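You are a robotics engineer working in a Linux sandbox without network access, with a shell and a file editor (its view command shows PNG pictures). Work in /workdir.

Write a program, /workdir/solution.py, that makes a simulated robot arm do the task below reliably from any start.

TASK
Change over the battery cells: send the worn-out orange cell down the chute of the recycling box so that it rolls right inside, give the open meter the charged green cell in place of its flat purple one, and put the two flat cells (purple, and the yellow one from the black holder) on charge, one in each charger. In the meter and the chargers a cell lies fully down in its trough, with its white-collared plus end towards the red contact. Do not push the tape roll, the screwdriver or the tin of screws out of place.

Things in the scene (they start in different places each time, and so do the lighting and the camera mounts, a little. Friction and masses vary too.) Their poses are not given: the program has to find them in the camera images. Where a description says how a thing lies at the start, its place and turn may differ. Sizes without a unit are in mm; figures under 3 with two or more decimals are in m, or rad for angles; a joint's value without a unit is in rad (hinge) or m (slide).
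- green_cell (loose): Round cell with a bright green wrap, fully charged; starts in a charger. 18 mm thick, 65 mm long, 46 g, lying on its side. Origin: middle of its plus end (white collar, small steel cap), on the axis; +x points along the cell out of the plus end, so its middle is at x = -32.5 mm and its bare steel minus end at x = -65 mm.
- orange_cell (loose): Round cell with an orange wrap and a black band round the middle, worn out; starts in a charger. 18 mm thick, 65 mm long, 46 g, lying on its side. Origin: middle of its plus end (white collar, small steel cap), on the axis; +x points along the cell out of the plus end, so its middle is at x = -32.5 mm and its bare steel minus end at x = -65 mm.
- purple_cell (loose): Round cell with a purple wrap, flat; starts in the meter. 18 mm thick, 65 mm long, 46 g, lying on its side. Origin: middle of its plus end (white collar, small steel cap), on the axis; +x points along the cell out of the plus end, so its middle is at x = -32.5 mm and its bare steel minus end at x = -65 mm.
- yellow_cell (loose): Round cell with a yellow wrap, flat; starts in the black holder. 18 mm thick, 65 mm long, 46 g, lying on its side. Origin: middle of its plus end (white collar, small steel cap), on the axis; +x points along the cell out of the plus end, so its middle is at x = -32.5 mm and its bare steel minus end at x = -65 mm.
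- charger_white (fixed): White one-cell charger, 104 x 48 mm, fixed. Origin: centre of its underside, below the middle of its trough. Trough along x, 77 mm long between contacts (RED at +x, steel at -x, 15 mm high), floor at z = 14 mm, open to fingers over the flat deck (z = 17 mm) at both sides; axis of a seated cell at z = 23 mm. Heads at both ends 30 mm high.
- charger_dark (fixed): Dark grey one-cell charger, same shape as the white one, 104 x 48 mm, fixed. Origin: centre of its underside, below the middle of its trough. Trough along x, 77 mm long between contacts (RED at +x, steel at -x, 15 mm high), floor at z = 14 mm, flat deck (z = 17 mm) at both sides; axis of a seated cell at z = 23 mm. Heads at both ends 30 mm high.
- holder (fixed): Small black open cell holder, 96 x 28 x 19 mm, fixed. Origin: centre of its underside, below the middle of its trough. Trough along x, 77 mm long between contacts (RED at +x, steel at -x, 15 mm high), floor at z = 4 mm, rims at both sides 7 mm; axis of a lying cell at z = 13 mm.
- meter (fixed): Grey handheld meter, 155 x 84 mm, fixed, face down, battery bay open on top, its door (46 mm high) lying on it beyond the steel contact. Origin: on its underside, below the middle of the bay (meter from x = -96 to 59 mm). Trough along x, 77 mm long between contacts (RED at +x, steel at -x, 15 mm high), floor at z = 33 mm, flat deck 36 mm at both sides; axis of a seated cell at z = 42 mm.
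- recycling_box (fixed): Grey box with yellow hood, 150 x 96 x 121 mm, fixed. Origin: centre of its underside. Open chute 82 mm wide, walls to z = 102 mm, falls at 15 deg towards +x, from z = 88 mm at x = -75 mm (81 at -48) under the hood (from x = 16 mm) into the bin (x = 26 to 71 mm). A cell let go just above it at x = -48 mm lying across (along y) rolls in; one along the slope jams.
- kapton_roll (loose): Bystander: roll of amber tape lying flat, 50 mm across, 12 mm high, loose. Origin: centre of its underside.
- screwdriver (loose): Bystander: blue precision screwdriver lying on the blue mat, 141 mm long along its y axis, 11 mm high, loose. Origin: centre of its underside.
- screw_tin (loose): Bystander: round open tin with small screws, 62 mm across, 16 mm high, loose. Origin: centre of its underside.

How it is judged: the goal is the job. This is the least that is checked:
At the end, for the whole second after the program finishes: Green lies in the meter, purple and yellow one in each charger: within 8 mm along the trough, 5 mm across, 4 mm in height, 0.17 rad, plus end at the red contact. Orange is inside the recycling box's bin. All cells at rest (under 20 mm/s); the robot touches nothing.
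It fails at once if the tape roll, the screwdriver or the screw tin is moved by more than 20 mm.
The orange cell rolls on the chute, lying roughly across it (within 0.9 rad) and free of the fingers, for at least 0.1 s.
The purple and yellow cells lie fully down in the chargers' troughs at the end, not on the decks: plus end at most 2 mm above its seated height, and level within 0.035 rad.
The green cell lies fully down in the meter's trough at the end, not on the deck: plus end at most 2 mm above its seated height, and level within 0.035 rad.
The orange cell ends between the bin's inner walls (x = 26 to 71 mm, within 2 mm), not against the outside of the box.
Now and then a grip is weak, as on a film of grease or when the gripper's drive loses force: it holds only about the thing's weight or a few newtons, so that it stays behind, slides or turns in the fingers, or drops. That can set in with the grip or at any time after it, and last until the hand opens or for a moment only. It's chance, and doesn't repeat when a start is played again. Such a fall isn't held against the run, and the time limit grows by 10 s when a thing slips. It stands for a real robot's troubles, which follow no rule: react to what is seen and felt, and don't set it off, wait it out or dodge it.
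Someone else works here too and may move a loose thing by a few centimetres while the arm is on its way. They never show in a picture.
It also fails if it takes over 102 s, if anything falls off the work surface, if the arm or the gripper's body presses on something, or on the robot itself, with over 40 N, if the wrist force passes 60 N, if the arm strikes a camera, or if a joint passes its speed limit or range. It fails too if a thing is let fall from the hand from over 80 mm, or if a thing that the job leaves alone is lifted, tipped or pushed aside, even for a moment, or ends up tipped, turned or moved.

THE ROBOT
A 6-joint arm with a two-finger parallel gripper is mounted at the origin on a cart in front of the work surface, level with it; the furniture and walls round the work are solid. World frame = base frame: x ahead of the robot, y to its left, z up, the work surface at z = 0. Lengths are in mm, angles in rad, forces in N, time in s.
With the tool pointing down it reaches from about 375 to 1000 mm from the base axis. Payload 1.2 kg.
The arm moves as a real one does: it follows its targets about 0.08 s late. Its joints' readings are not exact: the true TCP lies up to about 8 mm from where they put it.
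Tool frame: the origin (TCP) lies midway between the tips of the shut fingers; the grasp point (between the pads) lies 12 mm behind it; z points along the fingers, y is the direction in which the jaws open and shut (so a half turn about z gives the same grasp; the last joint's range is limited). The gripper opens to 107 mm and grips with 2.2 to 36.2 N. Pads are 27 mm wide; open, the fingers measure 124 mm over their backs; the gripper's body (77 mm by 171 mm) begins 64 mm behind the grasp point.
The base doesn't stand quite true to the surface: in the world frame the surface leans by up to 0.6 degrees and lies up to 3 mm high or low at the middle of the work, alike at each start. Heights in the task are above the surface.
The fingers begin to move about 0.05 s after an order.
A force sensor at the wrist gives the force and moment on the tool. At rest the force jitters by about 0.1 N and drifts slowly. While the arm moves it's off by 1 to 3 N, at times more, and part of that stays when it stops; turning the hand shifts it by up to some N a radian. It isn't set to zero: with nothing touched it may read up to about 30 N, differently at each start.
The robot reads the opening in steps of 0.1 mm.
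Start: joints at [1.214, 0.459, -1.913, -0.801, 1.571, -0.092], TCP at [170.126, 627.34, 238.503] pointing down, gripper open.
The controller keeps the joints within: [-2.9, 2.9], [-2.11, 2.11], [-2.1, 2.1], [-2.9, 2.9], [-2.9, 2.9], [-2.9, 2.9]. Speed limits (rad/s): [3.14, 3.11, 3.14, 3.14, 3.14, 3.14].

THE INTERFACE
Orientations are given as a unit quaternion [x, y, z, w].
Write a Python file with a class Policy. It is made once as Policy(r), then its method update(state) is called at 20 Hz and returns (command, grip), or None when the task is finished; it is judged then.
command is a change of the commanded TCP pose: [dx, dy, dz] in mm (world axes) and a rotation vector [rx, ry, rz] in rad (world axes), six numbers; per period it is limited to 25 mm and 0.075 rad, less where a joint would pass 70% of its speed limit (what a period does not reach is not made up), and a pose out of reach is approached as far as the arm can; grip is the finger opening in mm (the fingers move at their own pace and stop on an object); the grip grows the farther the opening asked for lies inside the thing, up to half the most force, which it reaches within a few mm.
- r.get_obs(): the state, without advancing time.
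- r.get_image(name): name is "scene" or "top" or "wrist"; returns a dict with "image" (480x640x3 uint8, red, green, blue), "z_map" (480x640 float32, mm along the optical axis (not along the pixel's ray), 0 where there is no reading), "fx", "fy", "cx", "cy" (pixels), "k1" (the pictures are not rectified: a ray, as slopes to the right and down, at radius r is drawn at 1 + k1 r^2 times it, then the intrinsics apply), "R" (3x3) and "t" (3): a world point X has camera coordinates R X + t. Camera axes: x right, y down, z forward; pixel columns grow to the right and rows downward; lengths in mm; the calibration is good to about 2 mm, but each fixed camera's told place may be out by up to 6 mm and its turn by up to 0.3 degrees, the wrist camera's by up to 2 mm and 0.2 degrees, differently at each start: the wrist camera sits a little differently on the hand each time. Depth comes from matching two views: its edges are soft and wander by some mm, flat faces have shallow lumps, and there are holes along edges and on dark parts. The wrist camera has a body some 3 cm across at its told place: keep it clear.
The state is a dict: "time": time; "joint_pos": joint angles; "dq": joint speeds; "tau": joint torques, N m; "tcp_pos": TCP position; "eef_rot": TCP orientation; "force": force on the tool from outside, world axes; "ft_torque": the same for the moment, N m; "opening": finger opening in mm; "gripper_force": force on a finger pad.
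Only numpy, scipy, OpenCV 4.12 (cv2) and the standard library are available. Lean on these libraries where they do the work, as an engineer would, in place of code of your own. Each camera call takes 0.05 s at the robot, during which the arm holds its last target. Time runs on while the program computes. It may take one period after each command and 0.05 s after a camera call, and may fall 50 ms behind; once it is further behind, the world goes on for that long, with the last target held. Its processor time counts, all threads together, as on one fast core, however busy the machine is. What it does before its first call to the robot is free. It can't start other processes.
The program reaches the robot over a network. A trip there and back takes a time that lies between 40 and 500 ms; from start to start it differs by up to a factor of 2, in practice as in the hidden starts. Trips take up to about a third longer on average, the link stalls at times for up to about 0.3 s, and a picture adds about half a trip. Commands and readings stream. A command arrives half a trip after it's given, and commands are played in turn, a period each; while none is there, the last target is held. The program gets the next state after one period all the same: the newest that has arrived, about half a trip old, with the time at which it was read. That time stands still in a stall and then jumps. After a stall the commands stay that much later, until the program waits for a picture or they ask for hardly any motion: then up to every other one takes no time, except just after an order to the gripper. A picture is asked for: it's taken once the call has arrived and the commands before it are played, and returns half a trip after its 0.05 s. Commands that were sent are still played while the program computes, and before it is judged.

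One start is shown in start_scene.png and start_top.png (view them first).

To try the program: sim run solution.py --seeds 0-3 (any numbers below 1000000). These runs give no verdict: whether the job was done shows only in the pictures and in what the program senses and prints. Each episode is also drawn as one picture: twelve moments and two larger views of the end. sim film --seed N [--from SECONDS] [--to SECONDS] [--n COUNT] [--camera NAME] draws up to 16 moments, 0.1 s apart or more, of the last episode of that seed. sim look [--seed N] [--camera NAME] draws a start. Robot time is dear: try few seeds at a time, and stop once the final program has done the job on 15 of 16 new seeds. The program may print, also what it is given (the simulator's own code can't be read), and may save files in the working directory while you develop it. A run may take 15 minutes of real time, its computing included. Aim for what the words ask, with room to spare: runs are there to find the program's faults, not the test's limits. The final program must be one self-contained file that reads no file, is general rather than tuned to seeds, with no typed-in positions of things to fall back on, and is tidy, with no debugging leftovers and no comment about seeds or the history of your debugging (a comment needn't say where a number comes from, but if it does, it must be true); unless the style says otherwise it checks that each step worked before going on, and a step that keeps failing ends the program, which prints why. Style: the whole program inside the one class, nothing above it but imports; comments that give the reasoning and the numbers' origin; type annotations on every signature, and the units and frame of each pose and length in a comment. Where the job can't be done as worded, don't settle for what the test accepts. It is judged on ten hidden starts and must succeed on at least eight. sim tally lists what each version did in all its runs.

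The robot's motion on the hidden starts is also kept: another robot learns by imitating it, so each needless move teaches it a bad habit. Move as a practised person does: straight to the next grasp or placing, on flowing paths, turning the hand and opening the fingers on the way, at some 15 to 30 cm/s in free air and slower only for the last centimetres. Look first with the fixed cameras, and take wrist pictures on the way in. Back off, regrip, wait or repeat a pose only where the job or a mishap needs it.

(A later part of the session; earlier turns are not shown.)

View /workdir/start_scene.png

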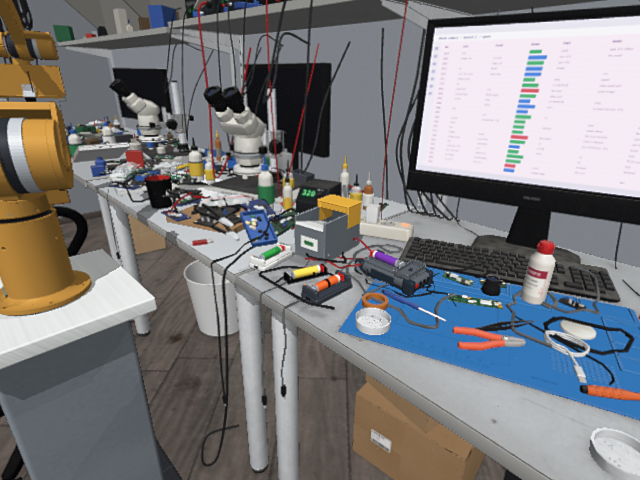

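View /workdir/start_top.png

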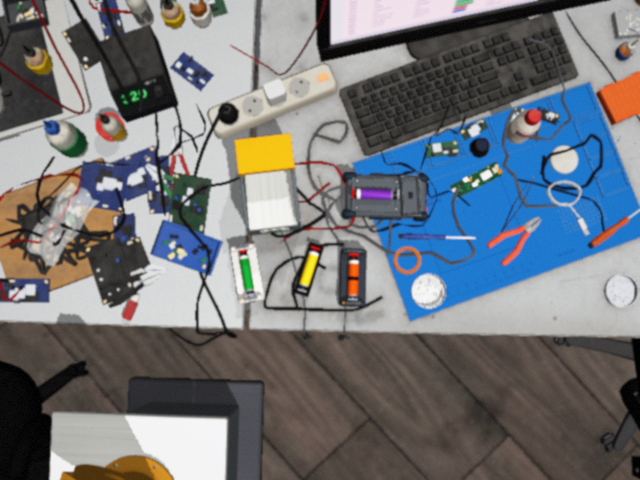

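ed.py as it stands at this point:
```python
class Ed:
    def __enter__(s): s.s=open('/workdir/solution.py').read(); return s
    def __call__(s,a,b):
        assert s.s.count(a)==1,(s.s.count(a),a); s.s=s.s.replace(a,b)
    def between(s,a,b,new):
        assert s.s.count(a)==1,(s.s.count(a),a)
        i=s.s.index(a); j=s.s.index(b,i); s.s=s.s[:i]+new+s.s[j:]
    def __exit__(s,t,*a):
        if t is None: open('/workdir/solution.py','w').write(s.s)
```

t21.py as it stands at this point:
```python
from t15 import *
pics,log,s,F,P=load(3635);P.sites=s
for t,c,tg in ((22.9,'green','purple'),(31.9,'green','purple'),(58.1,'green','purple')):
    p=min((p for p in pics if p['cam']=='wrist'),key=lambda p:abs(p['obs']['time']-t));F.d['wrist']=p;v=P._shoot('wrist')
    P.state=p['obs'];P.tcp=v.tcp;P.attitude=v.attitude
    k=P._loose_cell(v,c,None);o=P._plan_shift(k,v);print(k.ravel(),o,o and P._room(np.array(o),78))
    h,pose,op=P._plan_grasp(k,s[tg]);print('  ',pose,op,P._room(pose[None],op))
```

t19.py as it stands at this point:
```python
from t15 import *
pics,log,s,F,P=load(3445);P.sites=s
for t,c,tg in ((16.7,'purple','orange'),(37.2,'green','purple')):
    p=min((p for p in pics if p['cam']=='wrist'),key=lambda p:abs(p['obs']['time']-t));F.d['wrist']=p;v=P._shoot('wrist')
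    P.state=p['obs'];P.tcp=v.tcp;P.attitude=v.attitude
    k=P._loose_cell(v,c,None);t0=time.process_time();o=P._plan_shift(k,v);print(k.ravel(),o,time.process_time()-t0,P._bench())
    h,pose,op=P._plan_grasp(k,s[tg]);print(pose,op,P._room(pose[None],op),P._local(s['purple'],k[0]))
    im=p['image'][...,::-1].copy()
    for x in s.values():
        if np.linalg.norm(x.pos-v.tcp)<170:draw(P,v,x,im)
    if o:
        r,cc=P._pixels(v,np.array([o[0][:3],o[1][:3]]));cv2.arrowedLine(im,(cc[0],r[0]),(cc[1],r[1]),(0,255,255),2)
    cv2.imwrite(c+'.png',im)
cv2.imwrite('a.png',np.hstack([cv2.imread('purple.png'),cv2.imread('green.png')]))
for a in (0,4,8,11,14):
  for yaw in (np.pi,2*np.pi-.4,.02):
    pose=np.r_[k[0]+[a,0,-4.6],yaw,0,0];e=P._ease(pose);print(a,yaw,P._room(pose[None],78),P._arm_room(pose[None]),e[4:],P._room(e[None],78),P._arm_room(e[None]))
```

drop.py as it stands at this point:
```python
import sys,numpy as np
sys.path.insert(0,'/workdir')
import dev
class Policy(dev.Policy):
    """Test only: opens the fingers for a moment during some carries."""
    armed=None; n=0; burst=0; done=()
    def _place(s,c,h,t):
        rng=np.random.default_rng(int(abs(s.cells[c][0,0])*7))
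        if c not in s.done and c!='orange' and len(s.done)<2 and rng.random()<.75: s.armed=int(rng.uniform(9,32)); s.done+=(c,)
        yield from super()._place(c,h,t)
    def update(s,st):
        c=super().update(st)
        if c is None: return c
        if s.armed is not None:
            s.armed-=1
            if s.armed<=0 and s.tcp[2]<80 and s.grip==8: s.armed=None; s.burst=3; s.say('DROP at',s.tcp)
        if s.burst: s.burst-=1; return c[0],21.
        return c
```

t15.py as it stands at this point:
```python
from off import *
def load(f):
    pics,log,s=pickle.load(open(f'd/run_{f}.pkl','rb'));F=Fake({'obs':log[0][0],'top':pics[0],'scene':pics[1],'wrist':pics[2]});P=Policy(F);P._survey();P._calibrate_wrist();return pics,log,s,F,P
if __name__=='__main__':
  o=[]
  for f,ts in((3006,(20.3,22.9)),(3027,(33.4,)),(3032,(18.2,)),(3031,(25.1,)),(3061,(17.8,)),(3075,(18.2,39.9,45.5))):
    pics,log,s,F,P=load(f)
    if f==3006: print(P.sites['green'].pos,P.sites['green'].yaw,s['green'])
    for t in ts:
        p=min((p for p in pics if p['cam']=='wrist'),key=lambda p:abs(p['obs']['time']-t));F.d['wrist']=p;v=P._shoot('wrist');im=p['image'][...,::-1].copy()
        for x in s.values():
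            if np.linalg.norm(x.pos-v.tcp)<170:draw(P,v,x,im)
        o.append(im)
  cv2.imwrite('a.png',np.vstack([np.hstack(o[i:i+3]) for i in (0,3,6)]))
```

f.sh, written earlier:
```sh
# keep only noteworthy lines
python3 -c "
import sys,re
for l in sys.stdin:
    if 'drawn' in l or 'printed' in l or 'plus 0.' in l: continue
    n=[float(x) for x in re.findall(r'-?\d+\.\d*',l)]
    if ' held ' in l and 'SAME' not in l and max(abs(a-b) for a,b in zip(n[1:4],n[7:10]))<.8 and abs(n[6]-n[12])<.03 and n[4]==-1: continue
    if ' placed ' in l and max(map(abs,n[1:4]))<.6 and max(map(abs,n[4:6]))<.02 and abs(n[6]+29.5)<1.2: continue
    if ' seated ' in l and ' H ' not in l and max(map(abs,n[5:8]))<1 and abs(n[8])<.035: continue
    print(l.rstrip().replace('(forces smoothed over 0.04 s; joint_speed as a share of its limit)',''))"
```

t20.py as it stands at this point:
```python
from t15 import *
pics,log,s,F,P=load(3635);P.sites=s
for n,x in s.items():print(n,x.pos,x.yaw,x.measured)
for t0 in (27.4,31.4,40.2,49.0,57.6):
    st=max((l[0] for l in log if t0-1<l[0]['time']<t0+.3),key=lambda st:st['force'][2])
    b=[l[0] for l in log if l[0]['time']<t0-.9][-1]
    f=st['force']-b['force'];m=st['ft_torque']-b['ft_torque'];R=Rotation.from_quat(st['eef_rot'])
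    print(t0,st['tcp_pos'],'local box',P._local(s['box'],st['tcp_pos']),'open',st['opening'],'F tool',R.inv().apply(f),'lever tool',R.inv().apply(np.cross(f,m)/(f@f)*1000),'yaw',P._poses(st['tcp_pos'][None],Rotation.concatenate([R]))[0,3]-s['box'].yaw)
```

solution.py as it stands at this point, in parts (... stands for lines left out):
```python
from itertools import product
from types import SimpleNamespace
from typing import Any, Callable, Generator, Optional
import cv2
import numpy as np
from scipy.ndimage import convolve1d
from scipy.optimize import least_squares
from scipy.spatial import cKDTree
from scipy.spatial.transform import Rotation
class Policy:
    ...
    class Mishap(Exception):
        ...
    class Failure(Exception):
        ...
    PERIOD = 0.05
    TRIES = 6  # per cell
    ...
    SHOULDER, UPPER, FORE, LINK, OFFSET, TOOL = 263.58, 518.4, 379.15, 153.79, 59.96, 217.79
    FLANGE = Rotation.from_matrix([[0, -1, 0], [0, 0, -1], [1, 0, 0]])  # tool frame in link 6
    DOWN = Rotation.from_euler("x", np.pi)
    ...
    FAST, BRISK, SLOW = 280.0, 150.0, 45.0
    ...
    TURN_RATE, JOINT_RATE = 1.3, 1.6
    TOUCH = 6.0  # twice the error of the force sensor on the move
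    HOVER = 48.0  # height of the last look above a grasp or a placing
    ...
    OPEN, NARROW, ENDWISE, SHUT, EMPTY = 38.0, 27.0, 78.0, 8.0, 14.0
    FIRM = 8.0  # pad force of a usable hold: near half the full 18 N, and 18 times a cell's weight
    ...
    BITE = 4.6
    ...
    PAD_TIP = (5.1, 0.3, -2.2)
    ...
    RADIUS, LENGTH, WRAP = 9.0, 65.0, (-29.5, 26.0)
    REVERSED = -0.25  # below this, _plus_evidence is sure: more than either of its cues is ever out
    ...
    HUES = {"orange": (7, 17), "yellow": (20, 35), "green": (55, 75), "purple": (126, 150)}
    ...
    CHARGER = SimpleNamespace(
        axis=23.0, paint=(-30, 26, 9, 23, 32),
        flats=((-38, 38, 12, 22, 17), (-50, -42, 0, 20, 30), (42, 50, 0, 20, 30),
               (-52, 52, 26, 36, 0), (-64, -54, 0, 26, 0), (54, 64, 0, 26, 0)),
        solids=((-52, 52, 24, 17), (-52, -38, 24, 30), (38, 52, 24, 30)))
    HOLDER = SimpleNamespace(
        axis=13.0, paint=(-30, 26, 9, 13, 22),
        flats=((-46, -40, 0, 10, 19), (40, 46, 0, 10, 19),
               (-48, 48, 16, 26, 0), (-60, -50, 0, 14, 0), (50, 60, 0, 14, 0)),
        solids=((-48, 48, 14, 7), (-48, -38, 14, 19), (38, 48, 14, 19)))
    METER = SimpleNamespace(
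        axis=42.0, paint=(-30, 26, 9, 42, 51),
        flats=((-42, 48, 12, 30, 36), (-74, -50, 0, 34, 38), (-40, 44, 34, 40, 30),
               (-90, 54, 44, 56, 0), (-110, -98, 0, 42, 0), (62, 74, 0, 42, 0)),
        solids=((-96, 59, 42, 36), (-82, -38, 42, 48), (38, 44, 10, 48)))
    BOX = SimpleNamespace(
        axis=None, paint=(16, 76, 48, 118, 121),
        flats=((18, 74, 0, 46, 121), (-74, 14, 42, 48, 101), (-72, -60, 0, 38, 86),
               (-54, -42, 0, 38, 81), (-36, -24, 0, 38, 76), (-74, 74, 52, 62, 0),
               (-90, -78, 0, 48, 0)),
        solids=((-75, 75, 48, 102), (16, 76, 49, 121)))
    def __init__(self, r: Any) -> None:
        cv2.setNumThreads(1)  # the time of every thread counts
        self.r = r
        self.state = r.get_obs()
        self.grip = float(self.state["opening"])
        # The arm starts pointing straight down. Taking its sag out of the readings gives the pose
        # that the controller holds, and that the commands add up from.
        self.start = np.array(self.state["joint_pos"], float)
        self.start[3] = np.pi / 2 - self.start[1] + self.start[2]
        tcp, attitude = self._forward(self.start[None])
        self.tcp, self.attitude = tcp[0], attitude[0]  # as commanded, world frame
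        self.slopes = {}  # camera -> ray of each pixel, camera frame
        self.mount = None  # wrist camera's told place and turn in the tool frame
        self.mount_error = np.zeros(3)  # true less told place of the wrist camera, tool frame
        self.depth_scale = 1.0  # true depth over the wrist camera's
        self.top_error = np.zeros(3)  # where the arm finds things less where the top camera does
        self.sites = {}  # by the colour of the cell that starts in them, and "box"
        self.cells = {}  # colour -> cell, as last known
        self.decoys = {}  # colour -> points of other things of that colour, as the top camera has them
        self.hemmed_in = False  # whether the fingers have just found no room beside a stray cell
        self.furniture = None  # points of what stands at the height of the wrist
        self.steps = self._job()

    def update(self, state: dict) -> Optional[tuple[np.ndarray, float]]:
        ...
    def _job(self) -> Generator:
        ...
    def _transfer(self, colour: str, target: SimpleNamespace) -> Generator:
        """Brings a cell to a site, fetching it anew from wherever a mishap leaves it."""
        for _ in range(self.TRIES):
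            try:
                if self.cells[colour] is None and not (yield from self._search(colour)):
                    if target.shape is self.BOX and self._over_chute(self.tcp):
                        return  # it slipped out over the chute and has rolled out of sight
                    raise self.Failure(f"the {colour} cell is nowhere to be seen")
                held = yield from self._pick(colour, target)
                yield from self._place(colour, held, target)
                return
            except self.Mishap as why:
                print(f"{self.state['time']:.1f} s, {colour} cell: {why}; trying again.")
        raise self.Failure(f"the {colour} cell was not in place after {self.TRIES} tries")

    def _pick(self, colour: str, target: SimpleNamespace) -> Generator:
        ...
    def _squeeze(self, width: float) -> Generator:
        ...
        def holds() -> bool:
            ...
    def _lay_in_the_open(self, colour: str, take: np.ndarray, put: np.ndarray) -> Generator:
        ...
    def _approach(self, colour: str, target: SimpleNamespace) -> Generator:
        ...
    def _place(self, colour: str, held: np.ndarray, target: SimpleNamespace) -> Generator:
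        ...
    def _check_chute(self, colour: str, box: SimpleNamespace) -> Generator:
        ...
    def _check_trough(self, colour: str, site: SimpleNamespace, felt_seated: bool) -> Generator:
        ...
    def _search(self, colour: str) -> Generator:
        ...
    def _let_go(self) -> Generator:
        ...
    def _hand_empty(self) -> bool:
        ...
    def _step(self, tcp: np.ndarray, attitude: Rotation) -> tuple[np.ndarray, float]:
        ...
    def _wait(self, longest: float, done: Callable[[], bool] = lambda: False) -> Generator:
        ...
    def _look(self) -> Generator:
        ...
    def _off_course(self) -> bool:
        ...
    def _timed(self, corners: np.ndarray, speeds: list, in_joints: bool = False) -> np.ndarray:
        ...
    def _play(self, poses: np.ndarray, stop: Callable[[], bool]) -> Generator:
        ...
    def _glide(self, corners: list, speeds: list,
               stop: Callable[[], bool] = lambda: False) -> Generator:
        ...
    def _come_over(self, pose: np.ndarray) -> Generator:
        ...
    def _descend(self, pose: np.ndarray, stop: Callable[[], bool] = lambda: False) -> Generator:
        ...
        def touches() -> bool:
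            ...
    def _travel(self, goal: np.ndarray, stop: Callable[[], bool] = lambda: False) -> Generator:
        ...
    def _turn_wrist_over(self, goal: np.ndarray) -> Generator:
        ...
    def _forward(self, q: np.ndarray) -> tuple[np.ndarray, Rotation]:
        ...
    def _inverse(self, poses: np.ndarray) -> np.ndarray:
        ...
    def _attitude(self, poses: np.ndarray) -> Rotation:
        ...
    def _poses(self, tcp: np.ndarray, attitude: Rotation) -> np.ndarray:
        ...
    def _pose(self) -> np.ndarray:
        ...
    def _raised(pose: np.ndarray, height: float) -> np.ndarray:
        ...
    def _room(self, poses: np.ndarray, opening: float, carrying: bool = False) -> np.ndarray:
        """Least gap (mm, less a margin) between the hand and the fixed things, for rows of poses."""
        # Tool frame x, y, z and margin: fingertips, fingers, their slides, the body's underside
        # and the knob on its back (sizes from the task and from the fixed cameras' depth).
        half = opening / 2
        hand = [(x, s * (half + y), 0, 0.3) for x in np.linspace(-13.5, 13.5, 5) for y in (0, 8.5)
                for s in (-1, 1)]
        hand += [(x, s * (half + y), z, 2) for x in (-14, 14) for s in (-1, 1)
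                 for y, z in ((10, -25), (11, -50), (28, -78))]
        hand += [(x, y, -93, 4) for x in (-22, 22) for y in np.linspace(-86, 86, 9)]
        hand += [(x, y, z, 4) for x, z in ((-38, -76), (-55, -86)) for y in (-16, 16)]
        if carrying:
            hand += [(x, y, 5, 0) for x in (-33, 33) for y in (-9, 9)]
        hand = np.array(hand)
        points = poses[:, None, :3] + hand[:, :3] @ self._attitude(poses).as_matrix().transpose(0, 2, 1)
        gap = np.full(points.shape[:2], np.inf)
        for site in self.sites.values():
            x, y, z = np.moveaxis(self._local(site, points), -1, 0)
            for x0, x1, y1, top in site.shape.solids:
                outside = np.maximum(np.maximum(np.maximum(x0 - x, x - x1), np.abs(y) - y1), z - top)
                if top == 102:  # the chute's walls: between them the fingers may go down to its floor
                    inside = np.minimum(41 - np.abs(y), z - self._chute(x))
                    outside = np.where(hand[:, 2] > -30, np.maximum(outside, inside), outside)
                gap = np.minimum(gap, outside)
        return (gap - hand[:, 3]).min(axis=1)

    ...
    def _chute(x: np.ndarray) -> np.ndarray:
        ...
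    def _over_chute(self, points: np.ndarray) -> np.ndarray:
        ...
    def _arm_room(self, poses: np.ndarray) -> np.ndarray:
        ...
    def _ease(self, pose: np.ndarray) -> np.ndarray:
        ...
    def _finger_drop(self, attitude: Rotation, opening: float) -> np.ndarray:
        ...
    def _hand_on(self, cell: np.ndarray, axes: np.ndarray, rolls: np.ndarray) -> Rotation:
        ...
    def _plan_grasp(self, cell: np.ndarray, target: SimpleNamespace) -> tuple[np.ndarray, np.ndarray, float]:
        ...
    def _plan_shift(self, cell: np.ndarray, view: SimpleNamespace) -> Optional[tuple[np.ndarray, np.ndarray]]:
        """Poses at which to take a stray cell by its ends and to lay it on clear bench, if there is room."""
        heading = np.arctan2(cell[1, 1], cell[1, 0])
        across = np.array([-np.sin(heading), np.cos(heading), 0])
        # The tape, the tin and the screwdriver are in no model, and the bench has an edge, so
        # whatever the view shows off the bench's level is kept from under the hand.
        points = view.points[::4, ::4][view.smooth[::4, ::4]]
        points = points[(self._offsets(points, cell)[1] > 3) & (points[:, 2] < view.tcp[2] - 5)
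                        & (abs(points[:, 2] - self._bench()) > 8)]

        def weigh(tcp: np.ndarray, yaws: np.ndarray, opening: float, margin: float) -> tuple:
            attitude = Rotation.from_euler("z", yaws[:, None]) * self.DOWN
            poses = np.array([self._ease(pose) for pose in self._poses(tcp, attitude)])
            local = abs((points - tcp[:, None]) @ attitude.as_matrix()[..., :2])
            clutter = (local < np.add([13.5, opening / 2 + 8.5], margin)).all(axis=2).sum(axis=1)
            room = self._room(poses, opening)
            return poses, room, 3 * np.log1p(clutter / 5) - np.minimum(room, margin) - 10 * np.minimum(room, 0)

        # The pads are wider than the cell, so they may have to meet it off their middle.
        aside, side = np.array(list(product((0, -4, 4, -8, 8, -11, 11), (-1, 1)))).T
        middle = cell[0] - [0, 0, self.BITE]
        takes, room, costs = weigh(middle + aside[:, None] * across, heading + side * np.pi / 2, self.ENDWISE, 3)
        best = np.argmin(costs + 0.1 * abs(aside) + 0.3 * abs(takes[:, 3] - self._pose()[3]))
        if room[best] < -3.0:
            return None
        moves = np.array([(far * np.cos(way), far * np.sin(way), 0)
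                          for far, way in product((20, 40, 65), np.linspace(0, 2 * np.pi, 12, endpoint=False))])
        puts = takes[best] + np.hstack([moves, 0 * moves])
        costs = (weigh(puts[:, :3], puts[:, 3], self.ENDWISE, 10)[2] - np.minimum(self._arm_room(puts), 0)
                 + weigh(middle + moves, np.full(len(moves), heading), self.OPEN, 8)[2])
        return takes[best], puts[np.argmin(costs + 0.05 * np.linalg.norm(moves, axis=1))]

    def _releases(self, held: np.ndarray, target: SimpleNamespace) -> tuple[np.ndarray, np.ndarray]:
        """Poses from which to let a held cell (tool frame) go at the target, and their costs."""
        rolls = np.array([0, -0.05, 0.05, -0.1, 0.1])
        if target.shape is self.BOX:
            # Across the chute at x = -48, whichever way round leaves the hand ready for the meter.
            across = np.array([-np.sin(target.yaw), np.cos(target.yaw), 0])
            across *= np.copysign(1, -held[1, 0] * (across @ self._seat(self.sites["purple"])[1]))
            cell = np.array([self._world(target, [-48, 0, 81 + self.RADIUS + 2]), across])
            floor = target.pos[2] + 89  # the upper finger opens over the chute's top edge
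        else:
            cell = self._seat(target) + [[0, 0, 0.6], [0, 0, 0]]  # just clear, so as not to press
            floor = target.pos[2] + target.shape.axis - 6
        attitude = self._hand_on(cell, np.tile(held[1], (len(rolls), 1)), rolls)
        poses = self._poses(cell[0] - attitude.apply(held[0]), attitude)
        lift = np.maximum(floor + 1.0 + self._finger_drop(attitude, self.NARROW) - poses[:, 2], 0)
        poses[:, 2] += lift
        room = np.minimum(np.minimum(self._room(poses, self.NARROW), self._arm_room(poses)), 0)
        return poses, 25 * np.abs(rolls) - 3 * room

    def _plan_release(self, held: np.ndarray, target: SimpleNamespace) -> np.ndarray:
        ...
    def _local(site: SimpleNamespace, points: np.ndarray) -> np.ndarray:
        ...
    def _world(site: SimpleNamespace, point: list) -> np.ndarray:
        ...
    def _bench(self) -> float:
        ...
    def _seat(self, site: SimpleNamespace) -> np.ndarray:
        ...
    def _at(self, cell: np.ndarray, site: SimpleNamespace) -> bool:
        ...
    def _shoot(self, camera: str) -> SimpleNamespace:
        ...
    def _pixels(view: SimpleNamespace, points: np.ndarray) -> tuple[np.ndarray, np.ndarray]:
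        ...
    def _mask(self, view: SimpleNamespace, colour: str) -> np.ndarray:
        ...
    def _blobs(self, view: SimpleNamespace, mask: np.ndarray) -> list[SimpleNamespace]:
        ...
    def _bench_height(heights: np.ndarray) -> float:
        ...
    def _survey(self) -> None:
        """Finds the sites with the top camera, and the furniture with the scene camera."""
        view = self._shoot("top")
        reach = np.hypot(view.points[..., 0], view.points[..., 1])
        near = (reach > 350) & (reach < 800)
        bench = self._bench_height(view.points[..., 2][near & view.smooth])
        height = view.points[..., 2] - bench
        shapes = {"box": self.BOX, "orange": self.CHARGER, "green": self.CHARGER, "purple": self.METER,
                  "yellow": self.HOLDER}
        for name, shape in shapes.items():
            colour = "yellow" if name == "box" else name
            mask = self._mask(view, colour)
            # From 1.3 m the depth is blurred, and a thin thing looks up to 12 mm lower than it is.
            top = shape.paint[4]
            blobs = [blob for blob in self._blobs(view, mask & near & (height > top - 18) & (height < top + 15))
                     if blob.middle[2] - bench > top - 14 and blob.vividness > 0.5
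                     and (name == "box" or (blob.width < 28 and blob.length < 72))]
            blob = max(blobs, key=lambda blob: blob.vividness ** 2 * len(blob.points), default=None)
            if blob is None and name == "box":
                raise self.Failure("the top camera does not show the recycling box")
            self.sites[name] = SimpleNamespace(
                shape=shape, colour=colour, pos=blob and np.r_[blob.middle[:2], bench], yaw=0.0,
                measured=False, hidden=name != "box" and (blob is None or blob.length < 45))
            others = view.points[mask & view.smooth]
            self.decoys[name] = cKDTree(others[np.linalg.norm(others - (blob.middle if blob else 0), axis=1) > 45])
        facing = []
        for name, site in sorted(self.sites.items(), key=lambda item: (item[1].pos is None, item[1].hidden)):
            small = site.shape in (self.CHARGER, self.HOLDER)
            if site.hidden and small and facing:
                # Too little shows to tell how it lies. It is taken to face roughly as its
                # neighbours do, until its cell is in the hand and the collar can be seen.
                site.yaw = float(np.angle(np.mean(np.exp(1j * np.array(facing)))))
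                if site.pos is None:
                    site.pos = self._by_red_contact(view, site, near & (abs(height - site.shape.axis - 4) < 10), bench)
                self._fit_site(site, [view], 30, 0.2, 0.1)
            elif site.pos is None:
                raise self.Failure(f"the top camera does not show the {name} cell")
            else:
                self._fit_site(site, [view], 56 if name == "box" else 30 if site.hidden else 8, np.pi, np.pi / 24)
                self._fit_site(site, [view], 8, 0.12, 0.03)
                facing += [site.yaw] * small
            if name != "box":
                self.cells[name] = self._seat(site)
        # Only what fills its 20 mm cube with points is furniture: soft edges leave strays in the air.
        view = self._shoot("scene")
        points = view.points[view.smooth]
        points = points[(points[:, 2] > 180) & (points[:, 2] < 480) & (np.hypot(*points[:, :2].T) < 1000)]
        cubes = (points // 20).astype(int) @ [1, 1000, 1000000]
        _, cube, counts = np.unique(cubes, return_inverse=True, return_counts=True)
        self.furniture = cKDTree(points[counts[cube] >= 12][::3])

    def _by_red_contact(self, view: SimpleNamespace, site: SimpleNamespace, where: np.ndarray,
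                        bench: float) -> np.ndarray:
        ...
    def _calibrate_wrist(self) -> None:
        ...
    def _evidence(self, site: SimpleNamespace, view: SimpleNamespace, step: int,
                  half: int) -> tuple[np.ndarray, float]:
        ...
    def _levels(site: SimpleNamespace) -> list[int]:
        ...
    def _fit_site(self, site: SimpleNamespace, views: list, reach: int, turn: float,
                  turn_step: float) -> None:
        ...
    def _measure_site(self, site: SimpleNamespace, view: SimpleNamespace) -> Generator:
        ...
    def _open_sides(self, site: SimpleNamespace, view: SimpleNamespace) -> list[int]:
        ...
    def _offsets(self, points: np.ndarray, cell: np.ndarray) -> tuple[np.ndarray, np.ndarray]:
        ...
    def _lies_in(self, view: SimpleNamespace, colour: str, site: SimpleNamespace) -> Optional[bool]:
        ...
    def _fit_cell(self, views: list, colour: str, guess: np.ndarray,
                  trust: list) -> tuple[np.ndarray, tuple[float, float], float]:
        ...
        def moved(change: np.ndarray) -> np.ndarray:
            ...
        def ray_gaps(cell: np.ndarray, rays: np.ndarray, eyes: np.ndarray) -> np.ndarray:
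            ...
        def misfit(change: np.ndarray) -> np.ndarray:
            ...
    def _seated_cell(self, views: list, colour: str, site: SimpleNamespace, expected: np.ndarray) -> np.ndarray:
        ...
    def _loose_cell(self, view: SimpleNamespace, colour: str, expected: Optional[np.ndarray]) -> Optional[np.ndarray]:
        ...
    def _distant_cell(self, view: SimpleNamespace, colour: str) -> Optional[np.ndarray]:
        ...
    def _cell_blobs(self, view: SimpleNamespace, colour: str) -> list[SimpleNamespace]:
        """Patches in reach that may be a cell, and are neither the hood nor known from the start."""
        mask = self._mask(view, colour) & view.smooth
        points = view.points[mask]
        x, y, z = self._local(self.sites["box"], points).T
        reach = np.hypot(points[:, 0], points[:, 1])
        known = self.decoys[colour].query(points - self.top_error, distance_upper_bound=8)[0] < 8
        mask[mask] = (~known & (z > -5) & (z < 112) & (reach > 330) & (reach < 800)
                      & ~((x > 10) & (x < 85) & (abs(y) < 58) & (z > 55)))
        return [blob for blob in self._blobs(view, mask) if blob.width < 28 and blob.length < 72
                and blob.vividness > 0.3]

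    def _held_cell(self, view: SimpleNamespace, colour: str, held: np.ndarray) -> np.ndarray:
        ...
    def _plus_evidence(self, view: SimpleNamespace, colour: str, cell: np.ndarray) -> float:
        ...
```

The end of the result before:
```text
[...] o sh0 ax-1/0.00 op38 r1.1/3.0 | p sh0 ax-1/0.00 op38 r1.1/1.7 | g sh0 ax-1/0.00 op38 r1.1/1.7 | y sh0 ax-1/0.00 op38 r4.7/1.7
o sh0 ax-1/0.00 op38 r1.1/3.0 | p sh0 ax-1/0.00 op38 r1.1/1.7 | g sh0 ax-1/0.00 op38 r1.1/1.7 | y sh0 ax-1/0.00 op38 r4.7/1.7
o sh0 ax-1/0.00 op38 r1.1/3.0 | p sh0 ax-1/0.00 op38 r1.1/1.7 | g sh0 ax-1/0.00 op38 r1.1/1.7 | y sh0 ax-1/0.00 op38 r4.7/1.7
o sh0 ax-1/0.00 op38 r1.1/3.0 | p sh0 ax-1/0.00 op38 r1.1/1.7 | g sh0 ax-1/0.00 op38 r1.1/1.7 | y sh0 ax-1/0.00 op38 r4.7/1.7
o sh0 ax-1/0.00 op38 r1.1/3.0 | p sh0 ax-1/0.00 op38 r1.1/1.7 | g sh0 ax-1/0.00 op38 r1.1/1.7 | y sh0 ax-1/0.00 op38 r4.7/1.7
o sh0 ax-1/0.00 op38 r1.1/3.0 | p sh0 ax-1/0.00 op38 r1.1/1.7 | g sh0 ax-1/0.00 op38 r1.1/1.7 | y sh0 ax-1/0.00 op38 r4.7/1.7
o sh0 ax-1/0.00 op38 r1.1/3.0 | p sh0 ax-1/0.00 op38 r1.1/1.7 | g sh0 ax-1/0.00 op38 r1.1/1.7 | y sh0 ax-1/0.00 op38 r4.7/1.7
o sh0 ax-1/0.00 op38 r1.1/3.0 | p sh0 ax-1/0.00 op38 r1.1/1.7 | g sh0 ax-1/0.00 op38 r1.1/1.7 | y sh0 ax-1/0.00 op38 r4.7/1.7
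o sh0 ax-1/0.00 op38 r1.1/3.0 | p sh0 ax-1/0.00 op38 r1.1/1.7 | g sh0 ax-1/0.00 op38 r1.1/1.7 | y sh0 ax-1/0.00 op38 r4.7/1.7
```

```bash
cd /workdir && python3 - <<'E'
from ed import Ed
with Ed() as rep:
    rep("product((20, 40, 65), np.linspace(0, 2 * np.pi, 12, endpoint=False))","product((20, 45, 70, 100), np.arange(12) * np.pi / 6)")
    rep.between('''        costs = (weigh(puts[:, :3]''','''
    def _releases''','''        _, room, costs = weigh(puts[:, :3], puts[:, 3], self.ENDWISE, 10)
        room = np.minimum(room, self._arm_room(puts))
        costs += weigh(middle + moves, np.full(len(moves), heading), self.NARROW, 12)[2]
        costs += 0.05 * np.linalg.norm(moves, axis=1) + 1000 * (room < 0)
        return (takes[best], puts[np.argmin(costs)]) if room.max() > 0 else None
''')
E
python3 t21.py; python3 t19.py | head -4; sim run drop.py --seeds 127,129,130 > o1.txt; bash f.sh < o1.txt | grep -v plus
```

```text
[ 418.72 -334.01    5.37    0.99    0.13   -0.01] (array([ 418.19, -330.04,    0.77,    4.84,   -0.  ,    0.  ]), array([ 418.19, -430.04,    0.77,    4.84,   -0.  ,    0.  ])) [-0.35 21.42]
   [ 436.56 -331.63    1.96    3.27   -0.01    0.11] 27.0 [-2.35]
[ 483.72 -334.04    4.81    0.99    0.13   -0.01] (array([ 484.77, -341.97,    0.21,    1.7 ,    0.  ,   -0.  ]), array([ 434.77, -428.57,    0.21,    1.7 ,    0.  ,   -0.  ])) [ 6.68 22.29]
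   [ 483.69 -333.8     2.43    3.27    0.1     0.02] 27.0 [-0.4]
[ 523.29 -333.99    4.54    0.99    0.13   -0.01] (array([ 523.8 , -337.96,   -0.06,    1.7 ,    0.  ,   -0.  ]), array([ 543.8 , -337.96,   -0.06,    1.7 ,    0.  ,   -0.  ])) [27.12 15.2 ]
   [ 523.26 -333.76    2.16    3.27    0.1     0.02] 27.0 [-0.69]
[ 439.56 -403.47    4.87   -0.57   -0.82   -0.  ] (array([ 442.83, -405.76,    0.27,    2.53,    0.  ,   -0.  ]), array([ 356.23, -455.76,    0.27,    2.53,    0.  ,   -0.  ])) 0.16171346200000003 -4.027066817427038
[ 429.23 -418.2     4.47    4.1     0.26   -0.19] 27.0 [-4.53] [ 40.69 113.7   10.36]
[ 603.61 -434.81    6.4    -0.02   -1.      0.  ] None 0.021376367999999868 -4.027066817427038
[ 604.04 -416.82    1.76    4.69   -0.      0.  ] 27.0 [-14.88] [  3.43 -49.11  11.89]
seed 127: stopped at 54.29 s: the program stopped with an error, or used up its computing time (54.29 s, 0.59 s of it while the program computed)
  peaks : {'wrist_N': 2.83, 'joint_speed': 0.45}
    Traceback (most recent call last):
      File "/workdir/drop.py", line 12, in update
        c=super().update(st)
      File "/workdir/dev.py", line 20, in update
        pickle.dump((s.r.pics[:36],s.log,s.sites),open('/workdir/d/run_%d.pkl'%os.getpid(),'wb')); print('pid',os.getpid(),'mount',s.mount_error,'top',s.top_error)
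        ~~~~~~~~~~~^^^^^^^^^^^^^^^^^^^^^^^^^^^^^^^^^^^^^^^^^^^^^^^^^^^^^^^^^^^^^^^^^^^^^^^^^^^^^^
    OSError: [Errno 27] File too large
    20.4 DROP at [ 406.67 -309.91   72.62]
    21.0 s, green cell: it slipped out of the fingers; trying again.
    21.5 loose green [ 419.48 -332.88    5.08    1.      0.06   -0.01]
    22.9 loose green [ 419.03 -333.31    5.2     1.      0.05   -0.01]
    22.9 shift (array([ 419.03, -333.31,    0.6 ,    4.76,   -0.  ,    0.  ]), array([ 419.03, -433.31,    0.6 ,    4.76,   -0.  ,    0.  ]))
    25.7 down [ 419.03 -333.31    0.6     4.76   -0.      0.  ] left 0.0 dF [ 0.33 -0.36 -0.29] room [-2.77] [89.73]
    30.4 loose green [ 419.01 -433.42    4.97    1.      0.05   -0.01]
    39.0 DROP at [ 384.97 -256.     69.38]
    39.5 held [ 0.   0.  -4.6 -1.   0.   0. ] -> [ 0.   0.  -4.6 -1.   0.   0. ] SAME
    39.8 down [ 383.57 -291.84   15.54    3.33    0.      0.  ] left 47.4 dF [ 0.59  1.19 -0.18] room [1.7] [91.67]
    41.2 loose yellow [ 364.78 -256.15    5.75    0.92    0.39   -0.  ]
    41.2 s, yellow cell: it is not down in the trough; trying again.
    41.9 loose yellow [ 368.44 -254.67    5.72    0.92    0.4    -0.01]
    42.3 loose yellow [ 368.67 -254.67    5.66    0.92    0.4    -0.01]
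    42.3 shift (array([ 365.5 , -247.32,    1.06,    1.98,    0.  ,   -0.  ]), array([ 265.5 , -247.32,    1.06,    1.98,    0.  ,   -0.  ]))
    49.8 loose yellow None
    49.8 s, yellow cell: it is not where it was; trying again.
    50.4 loose yellow None
    50.4 distant None
    50.4 distant None
    52.0 loose yellow None
    52.0 distant None
    52.0 distant None
    52.9 loose yellow None
    52.9 distant None
    52.9 distant None
    Stopped at 54.3 s: the yellow cell is nowhere to be seen.
seed 129: stopped at 42.53 s: the program stopped with an error, or used up its computing time (42.53 s, 0.38 s of it while the program computed)
  peaks : {'wrist_N': 1.3, 'joint_speed': 0.46}
    Traceback (most recent call last):
      File "/workdir/drop.py", line 12, in update
        c=super().update(st)
      File "/workdir/dev.py", line 20, in update
        pickle.dump((s.r.pics[:36],s.log,s.sites),open('/workdir/d/run_%d.pkl'%os.getpid(),'wb')); print('pid',os.getpid(),'mount',s.mount_error,'top',s.top_error)
        ~~~~~~~~~~~^^^^^^^^^^^^^^^^^^^^^^^^^^^^^^^^^^^^^^^^^^^^^^^^^^^^^^^^^^^^^^^^^^^^^^^^^^^^^^
    OSError: [Errno 27] File too large
    16.2 DROP at [ 418.43 -375.89   71.86]
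    16.7 s, purple cell: it slipped out of the fingers; trying again.
    17.2 loose purple [ 392.85 -366.87   18.8     0.98   -0.18   -0.01]
    25.6 DROP at [ 547.08 -421.84   79.78]
    26.1 down [ 546.92 -421.91   32.5     4.58    0.01   -0.  ] left 17.4 dF [-0.31 -0.48  0.9 ] room [1.73] [29.14]
    27.5 loose green [ 625.07 -442.17    6.17   -0.15    0.99    0.  ]
    27.5 s, green cell: it is not down in the trough; trying again.
    28.5 loose green None
    28.5 s, green cell: it is not where it was; trying again.
    29.2 loose green None
    29.2 distant None
    29.2 distant None
    30.7 loose green [ 625.82 -441.17    5.91   -0.17    0.99    0.01]
    32.0 loose green None
    32.0 s, green cell: it is not where it was; trying again.
    32.6 loose green None
    32.6 distant None
    32.6 distant None
    34.2 loose green [ 625.63 -441.01    5.98   -0.18    0.98    0.01]
    35.5 loose green None
    35.5 s, green cell: it is not where it was; trying again.
    36.1 loose green None
    36.1 distant None
    36.1 distant None
    37.6 loose green [ 625.57 -441.23    5.73   -0.17    0.99    0.01]
    38.9 loose green None
    38.9 s, green cell: it is not where it was; trying again.
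    39.5 loose green None
    39.5 distant None
    39.5 distant None
    41.1 loose green [ 625.93 -440.99    5.84   -0.16    0.99    0.01]
    42.4 loose green None
    42.4 s, green cell: it is not where it was; trying again.
    Stopped at 42.4 s: the green cell was not in place after 6 tries.
seed 130: ran (24.73 s, 0.44 s of it while the program computed)
  peaks : {'wrist_N': 32.52, 'joint_speed': 0.42}
    15.5 DROP at [ 412.84 -297.77   68.16]
    15.9 held [ 0.   0.  -4.6 -1.   0.   0. ] -> [ 0.   0.  -4.6 -1.   0.   0. ] SAME
    15.9 s, purple cell: it slipped out of the fingers; trying again.
    16.5 loose purple [ 420.23 -218.83    5.45    0.98    0.17   -0.01]
    17.4 loose purple [ 419.81 -218.69    5.46    0.99    0.17   -0.01]
    18.2 down [ 419.79 -218.57    3.05    3.31    0.06   -0.08] left 14.5 dF [-0.48 -0.26  2.79] room [-0.3] [80.89]
    18.2 s, purple cell: the fingers met something on the way down; trying again.
    18.7 loose purple [ 420.   -218.6     5.38    0.99    0.17   -0.01]
    18.7 shift None
    19.6 down [ 419.98 -218.49    3.      3.31    0.06   -0.08] left 15.0 dF [-0.68  0.13  1.55] room [-0.36] [80.85]
    19.6 s, purple cell: the fingers met something on the way down; trying again.
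    20.0 loose purple [ 419.81 -218.67    5.51    0.99    0.17   -0.01]
    20.0 shift None
    20.8 down [ 419.79 -218.56    3.22    3.31    0.07   -0.09] left 14.9 dF [-0.53 -0.36  1.06] room [-0.19] [80.4]
    20.8 s, purple cell: the fingers met something on the way down; trying again.
    21.3 loose purple [ 419.96 -218.65    5.52    0.99    0.17   -0.01]
    21.3 shift None
    22.1 down [ 419.94 -218.53    3.08    3.31    0.06   -0.08] left 14.9 dF [-0.16  0.45  1.8 ] room [-0.25] [81.08]
    22.1 s, purple cell: the fingers met something on the way down; trying again.
    22.6 loose purple [ 419.98 -218.62    5.43    0.99    0.17   -0.01]
    22.6 shift None
    23.4 down [ 419.96 -218.5     2.97    3.31    0.06   -0.08] left 15.0 dF [-0.25 -0.24  1.07] room [-0.36] [81.16]
    23.4 s, purple cell: the fingers met something on the way down; trying again.
    Stopped at 23.4 s: the purple cell was not in place after 6 tries.
    pid 3826 mount [ 0.77 -0.95 -0.09] top [-5.88 -6.33  2.01]
3 run
```

```bash
cd /workdir && sed -i 's/s.r.pics\[:36\]/s.r.pics[:26]/' dev.py; sed -e 's/3635/3826/; s/(27.4,31.4,40.2,49.0,57.6)/(18.2,19.6,20.8)/' t20.py > t23.py; python3 t23.py; sim film --seed 129 --from 28.3 --to 32 --n 4 --camera wrist; sim film --seed 130 --from 17.3 --to 18.2 --n 4 --camera wrist; python3 -c "
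import cv2,glob,numpy as np
a=[cv2.imread(glob.glob('pics/part_*_%d.png'%s)[-1]) for s in (129,130)]
cv2.imwrite('a.png',np.vstack(a))"
```

View /workdir/a.png

```text
box [ 551.95 -232.99   -4.78] 0.09013947752322647 True
orange [ 403.16 -287.75   -3.5 ] -0.00956905374850464 True
green [ 403.27 -387.01   -2.49] -0.04483071391012423 False
purple [ 553.11 -442.93   -5.11] 1.5512020924296321 True
yellow [ 395.57 -199.21   -4.49] 0.19624891338229408 False
18.2 [ 418.85 -217.57   16.85] local box [-131.16   27.33   21.64] open 26.999000000000002 F tool [ -3.12  -2.73 -32.73] lever tool [-11.22   7.17   0.47] yaw 3.2176020647935935
19.6 [ 418.74 -217.17   17.07] local box [-131.24   27.75   21.85] open 26.999000000000002 F tool [ -2.03  -0.87 -23.57] lever tool [-7.85  7.69  0.39] yaw 3.219553689310526
20.8 [ 418.78 -217.11   17.13] local box [-131.2    27.8    21.91] open 26.999000000000002 F tool [ -4.95  -1.1  -23.53] lever tool [-26.57   2.79   5.45] yaw 3.218965008366664
picture: /workdir/pics/part_3_129.png
picture: /workdir/pics/part_4_130.png
```

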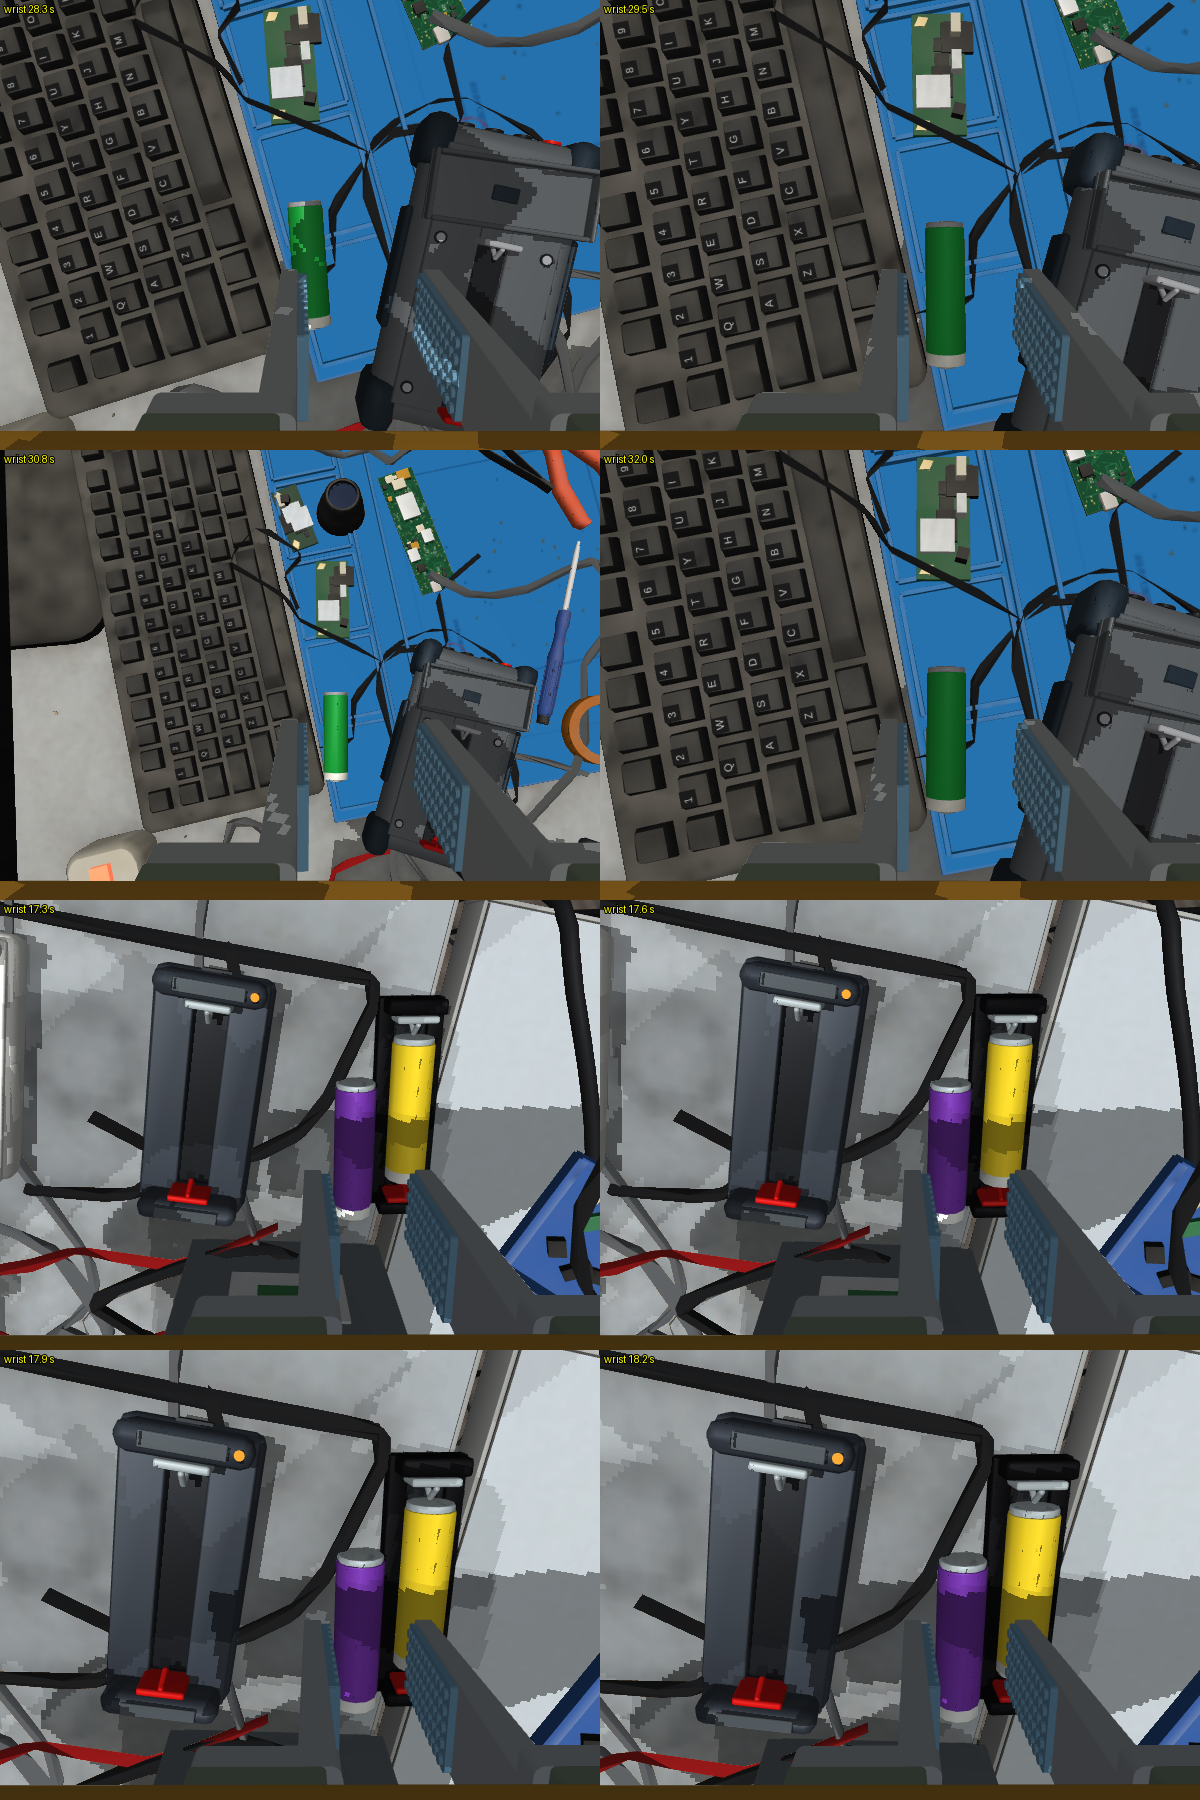

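```bash
cd /workdir && python3 - <<'E'
from ed import Ed
with Ed() as rep:
    rep('''                and blob.vividness > 0.3]''','''                and blob.vividness > 0.1]  # low enough for a wrap in the hand's shadow''')
    rep('''        return (gap - hand[:, 3]).min(axis=1)
''','''        for colour, cell in self.cells.items():
            if cell is not None and colour != self.colour:
                along = np.clip((points - cell[0]) @ cell[1], -self.LENGTH / 2 + 4, self.LENGTH / 2 - 4)
                gap = np.minimum(gap, np.linalg.norm(points - cell[0] - along[..., None] * cell[1], axis=-1)
                                 - self.RADIUS)
        return (gap - hand[:, 3]).min(axis=1)
''')
    rep("between the hand and the fixed things, for rows","between the hand and the sites or other cells, for rows")
    rep('''        self.hemmed_in = False  # whether''','''        self.colour = None  # of the cell being moved
        self.overview = None  # the top camera's view of the start
        self.hemmed_in = False  # whether''')
    rep('''fetching it anew from wherever a mishap leaves it."""
''','''fetching it anew from wherever a mishap leaves it."""
        self.colour = colour
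''')
    rep('''        view = self._shoot("top")
        reach =''','''        view = self.overview = self._shoot("top")
        reach =''')
    rep('''        # The tape, the tin and the screwdriver are in no model, and the bench has an edge, so
        # whatever the view shows off the bench's level is kept from under the hand.
''','''        # The tape, the tin and the screwdriver are in no model, so whatever the view shows off
        # the bench's level is kept from under the hand.
''')
    rep('''        moves = np.array([(far * np.cos(way), far * np.sin(way), 0)
                          for far, way in product((20, 45, 70, 100), np.arange(12) * np.pi / 6)])
''','''        ways = np.array([(np.cos(way), np.sin(way), 0) for way in np.arange(12) * np.pi / 6])
        moves = np.vstack([far * ways for far in (20, 45, 70)])
        # Nowhere near the bench's edge: the top camera must have seen no drop for 50 mm around.
        around = self._pixels(self.overview, middle + moves[:, None] + 50 * ways)
        on_bench = (self.overview.points[around][..., 2] > self._bench() - 30).all(axis=1)
''')
    rep('''        room = np.minimum(room, self._arm_room(puts))
''','''        fit = on_bench & (room > 0) & (self._arm_room(puts) > 0)
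''')
    rep('''+ 1000 * (room < 0)
        return (takes[best], puts[np.argmin(costs)]) if room.max() > 0 else None''','''
        return (takes[best], puts[fit][np.argmin(costs[fit])]) if fit.any() else None''')
E
sed -i 's/ *$//' solution.py
cat > t24.py <<'E'
from t15 import *
pics,log,s,F,P=load(3635)
v=P.overview
xs,ys=np.meshgrid(np.arange(200,700,4.),np.arange(-650,50,4.),indexing='ij')
z=v.points[P._pixels(v,np.dstack([xs,ys,0*xs]))][...,2]
im=np.zeros(z.shape+(3,),np.uint8)+128;im[z<-34]=(0,0,255);im[z>400]=(255,0,0)
cv2.imwrite('a.png',cv2.resize(im[::-1,::-1],None,fx=4,fy=4,interpolation=0))
print([(x,np.mean(z[i]<-34).round(2),np.mean(z[i]>400).round(2)) for i,x in enumerate(xs[:,0]) if x<380 and i%3==0])
E
python3 t24.py; sed -i 's/P.sites=s$/P.sites=s;P.cells={}/' t21.py; python3 t21.py
```

```text
[(np.float64(200.0), np.float64(0.99), np.float64(0.01)), (np.float64(212.0), np.float64(0.99), np.float64(0.01)), (np.float64(224.0), np.float64(0.99), np.float64(0.01)), (np.float64(236.0), np.float64(0.98), np.float64(0.02)), (np.float64(248.0), np.float64(1.0), np.float64(0.0)), (np.float64(260.0), np.float64(1.0), np.float64(0.0)), (np.float64(272.0), np.float64(1.0), np.float64(0.0)), (np.float64(284.0), np.float64(1.0), np.float64(0.0)), (np.float64(296.0), np.float64(0.82), np.float64(0.18)), (np.float64(308.0), np.float64(0.11), np.float64(0.89)), (np.float64(320.0), np.float64(0.03), np.float64(0.1)), (np.float64(332.0), np.float64(0.0), np.float64(0.03)), (np.float64(344.0), np.float64(0.0), np.float64(0.02)), (np.float64(356.0), np.float64(0.0), np.float64(0.02)), (np.float64(368.0), np.float64(0.0), np.float64(0.0))]
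[ 418.72 -334.01    5.37    0.99    0.13   -0.01] None None
   [ 436.56 -331.63    1.96    3.27   -0.01    0.11] 27.0 [-2.35]
[ 483.72 -334.04    4.81    0.99    0.13   -0.01] (array([ 484.77, -341.97,    0.21,    1.7 ,    0.  ,   -0.  ]), array([ 449.77, -402.59,    0.21,    1.7 ,    0.  ,   -0.  ])) [6.68 0.93]
   [ 483.69 -333.8     2.43    3.27    0.1     0.02] 27.0 [-0.4]
[ 523.29 -333.99    4.54    0.99    0.13   -0.01] (array([ 523.8 , -337.96,   -0.06,    1.7 ,    0.  ,   -0.  ]), array([ 543.8 , -337.96,   -0.06,    1.7 ,    0.  ,   -0.  ])) [27.12 15.2 ]
   [ 523.26 -333.76    2.16    3.27    0.1     0.02] 27.0 [-0.69]
```

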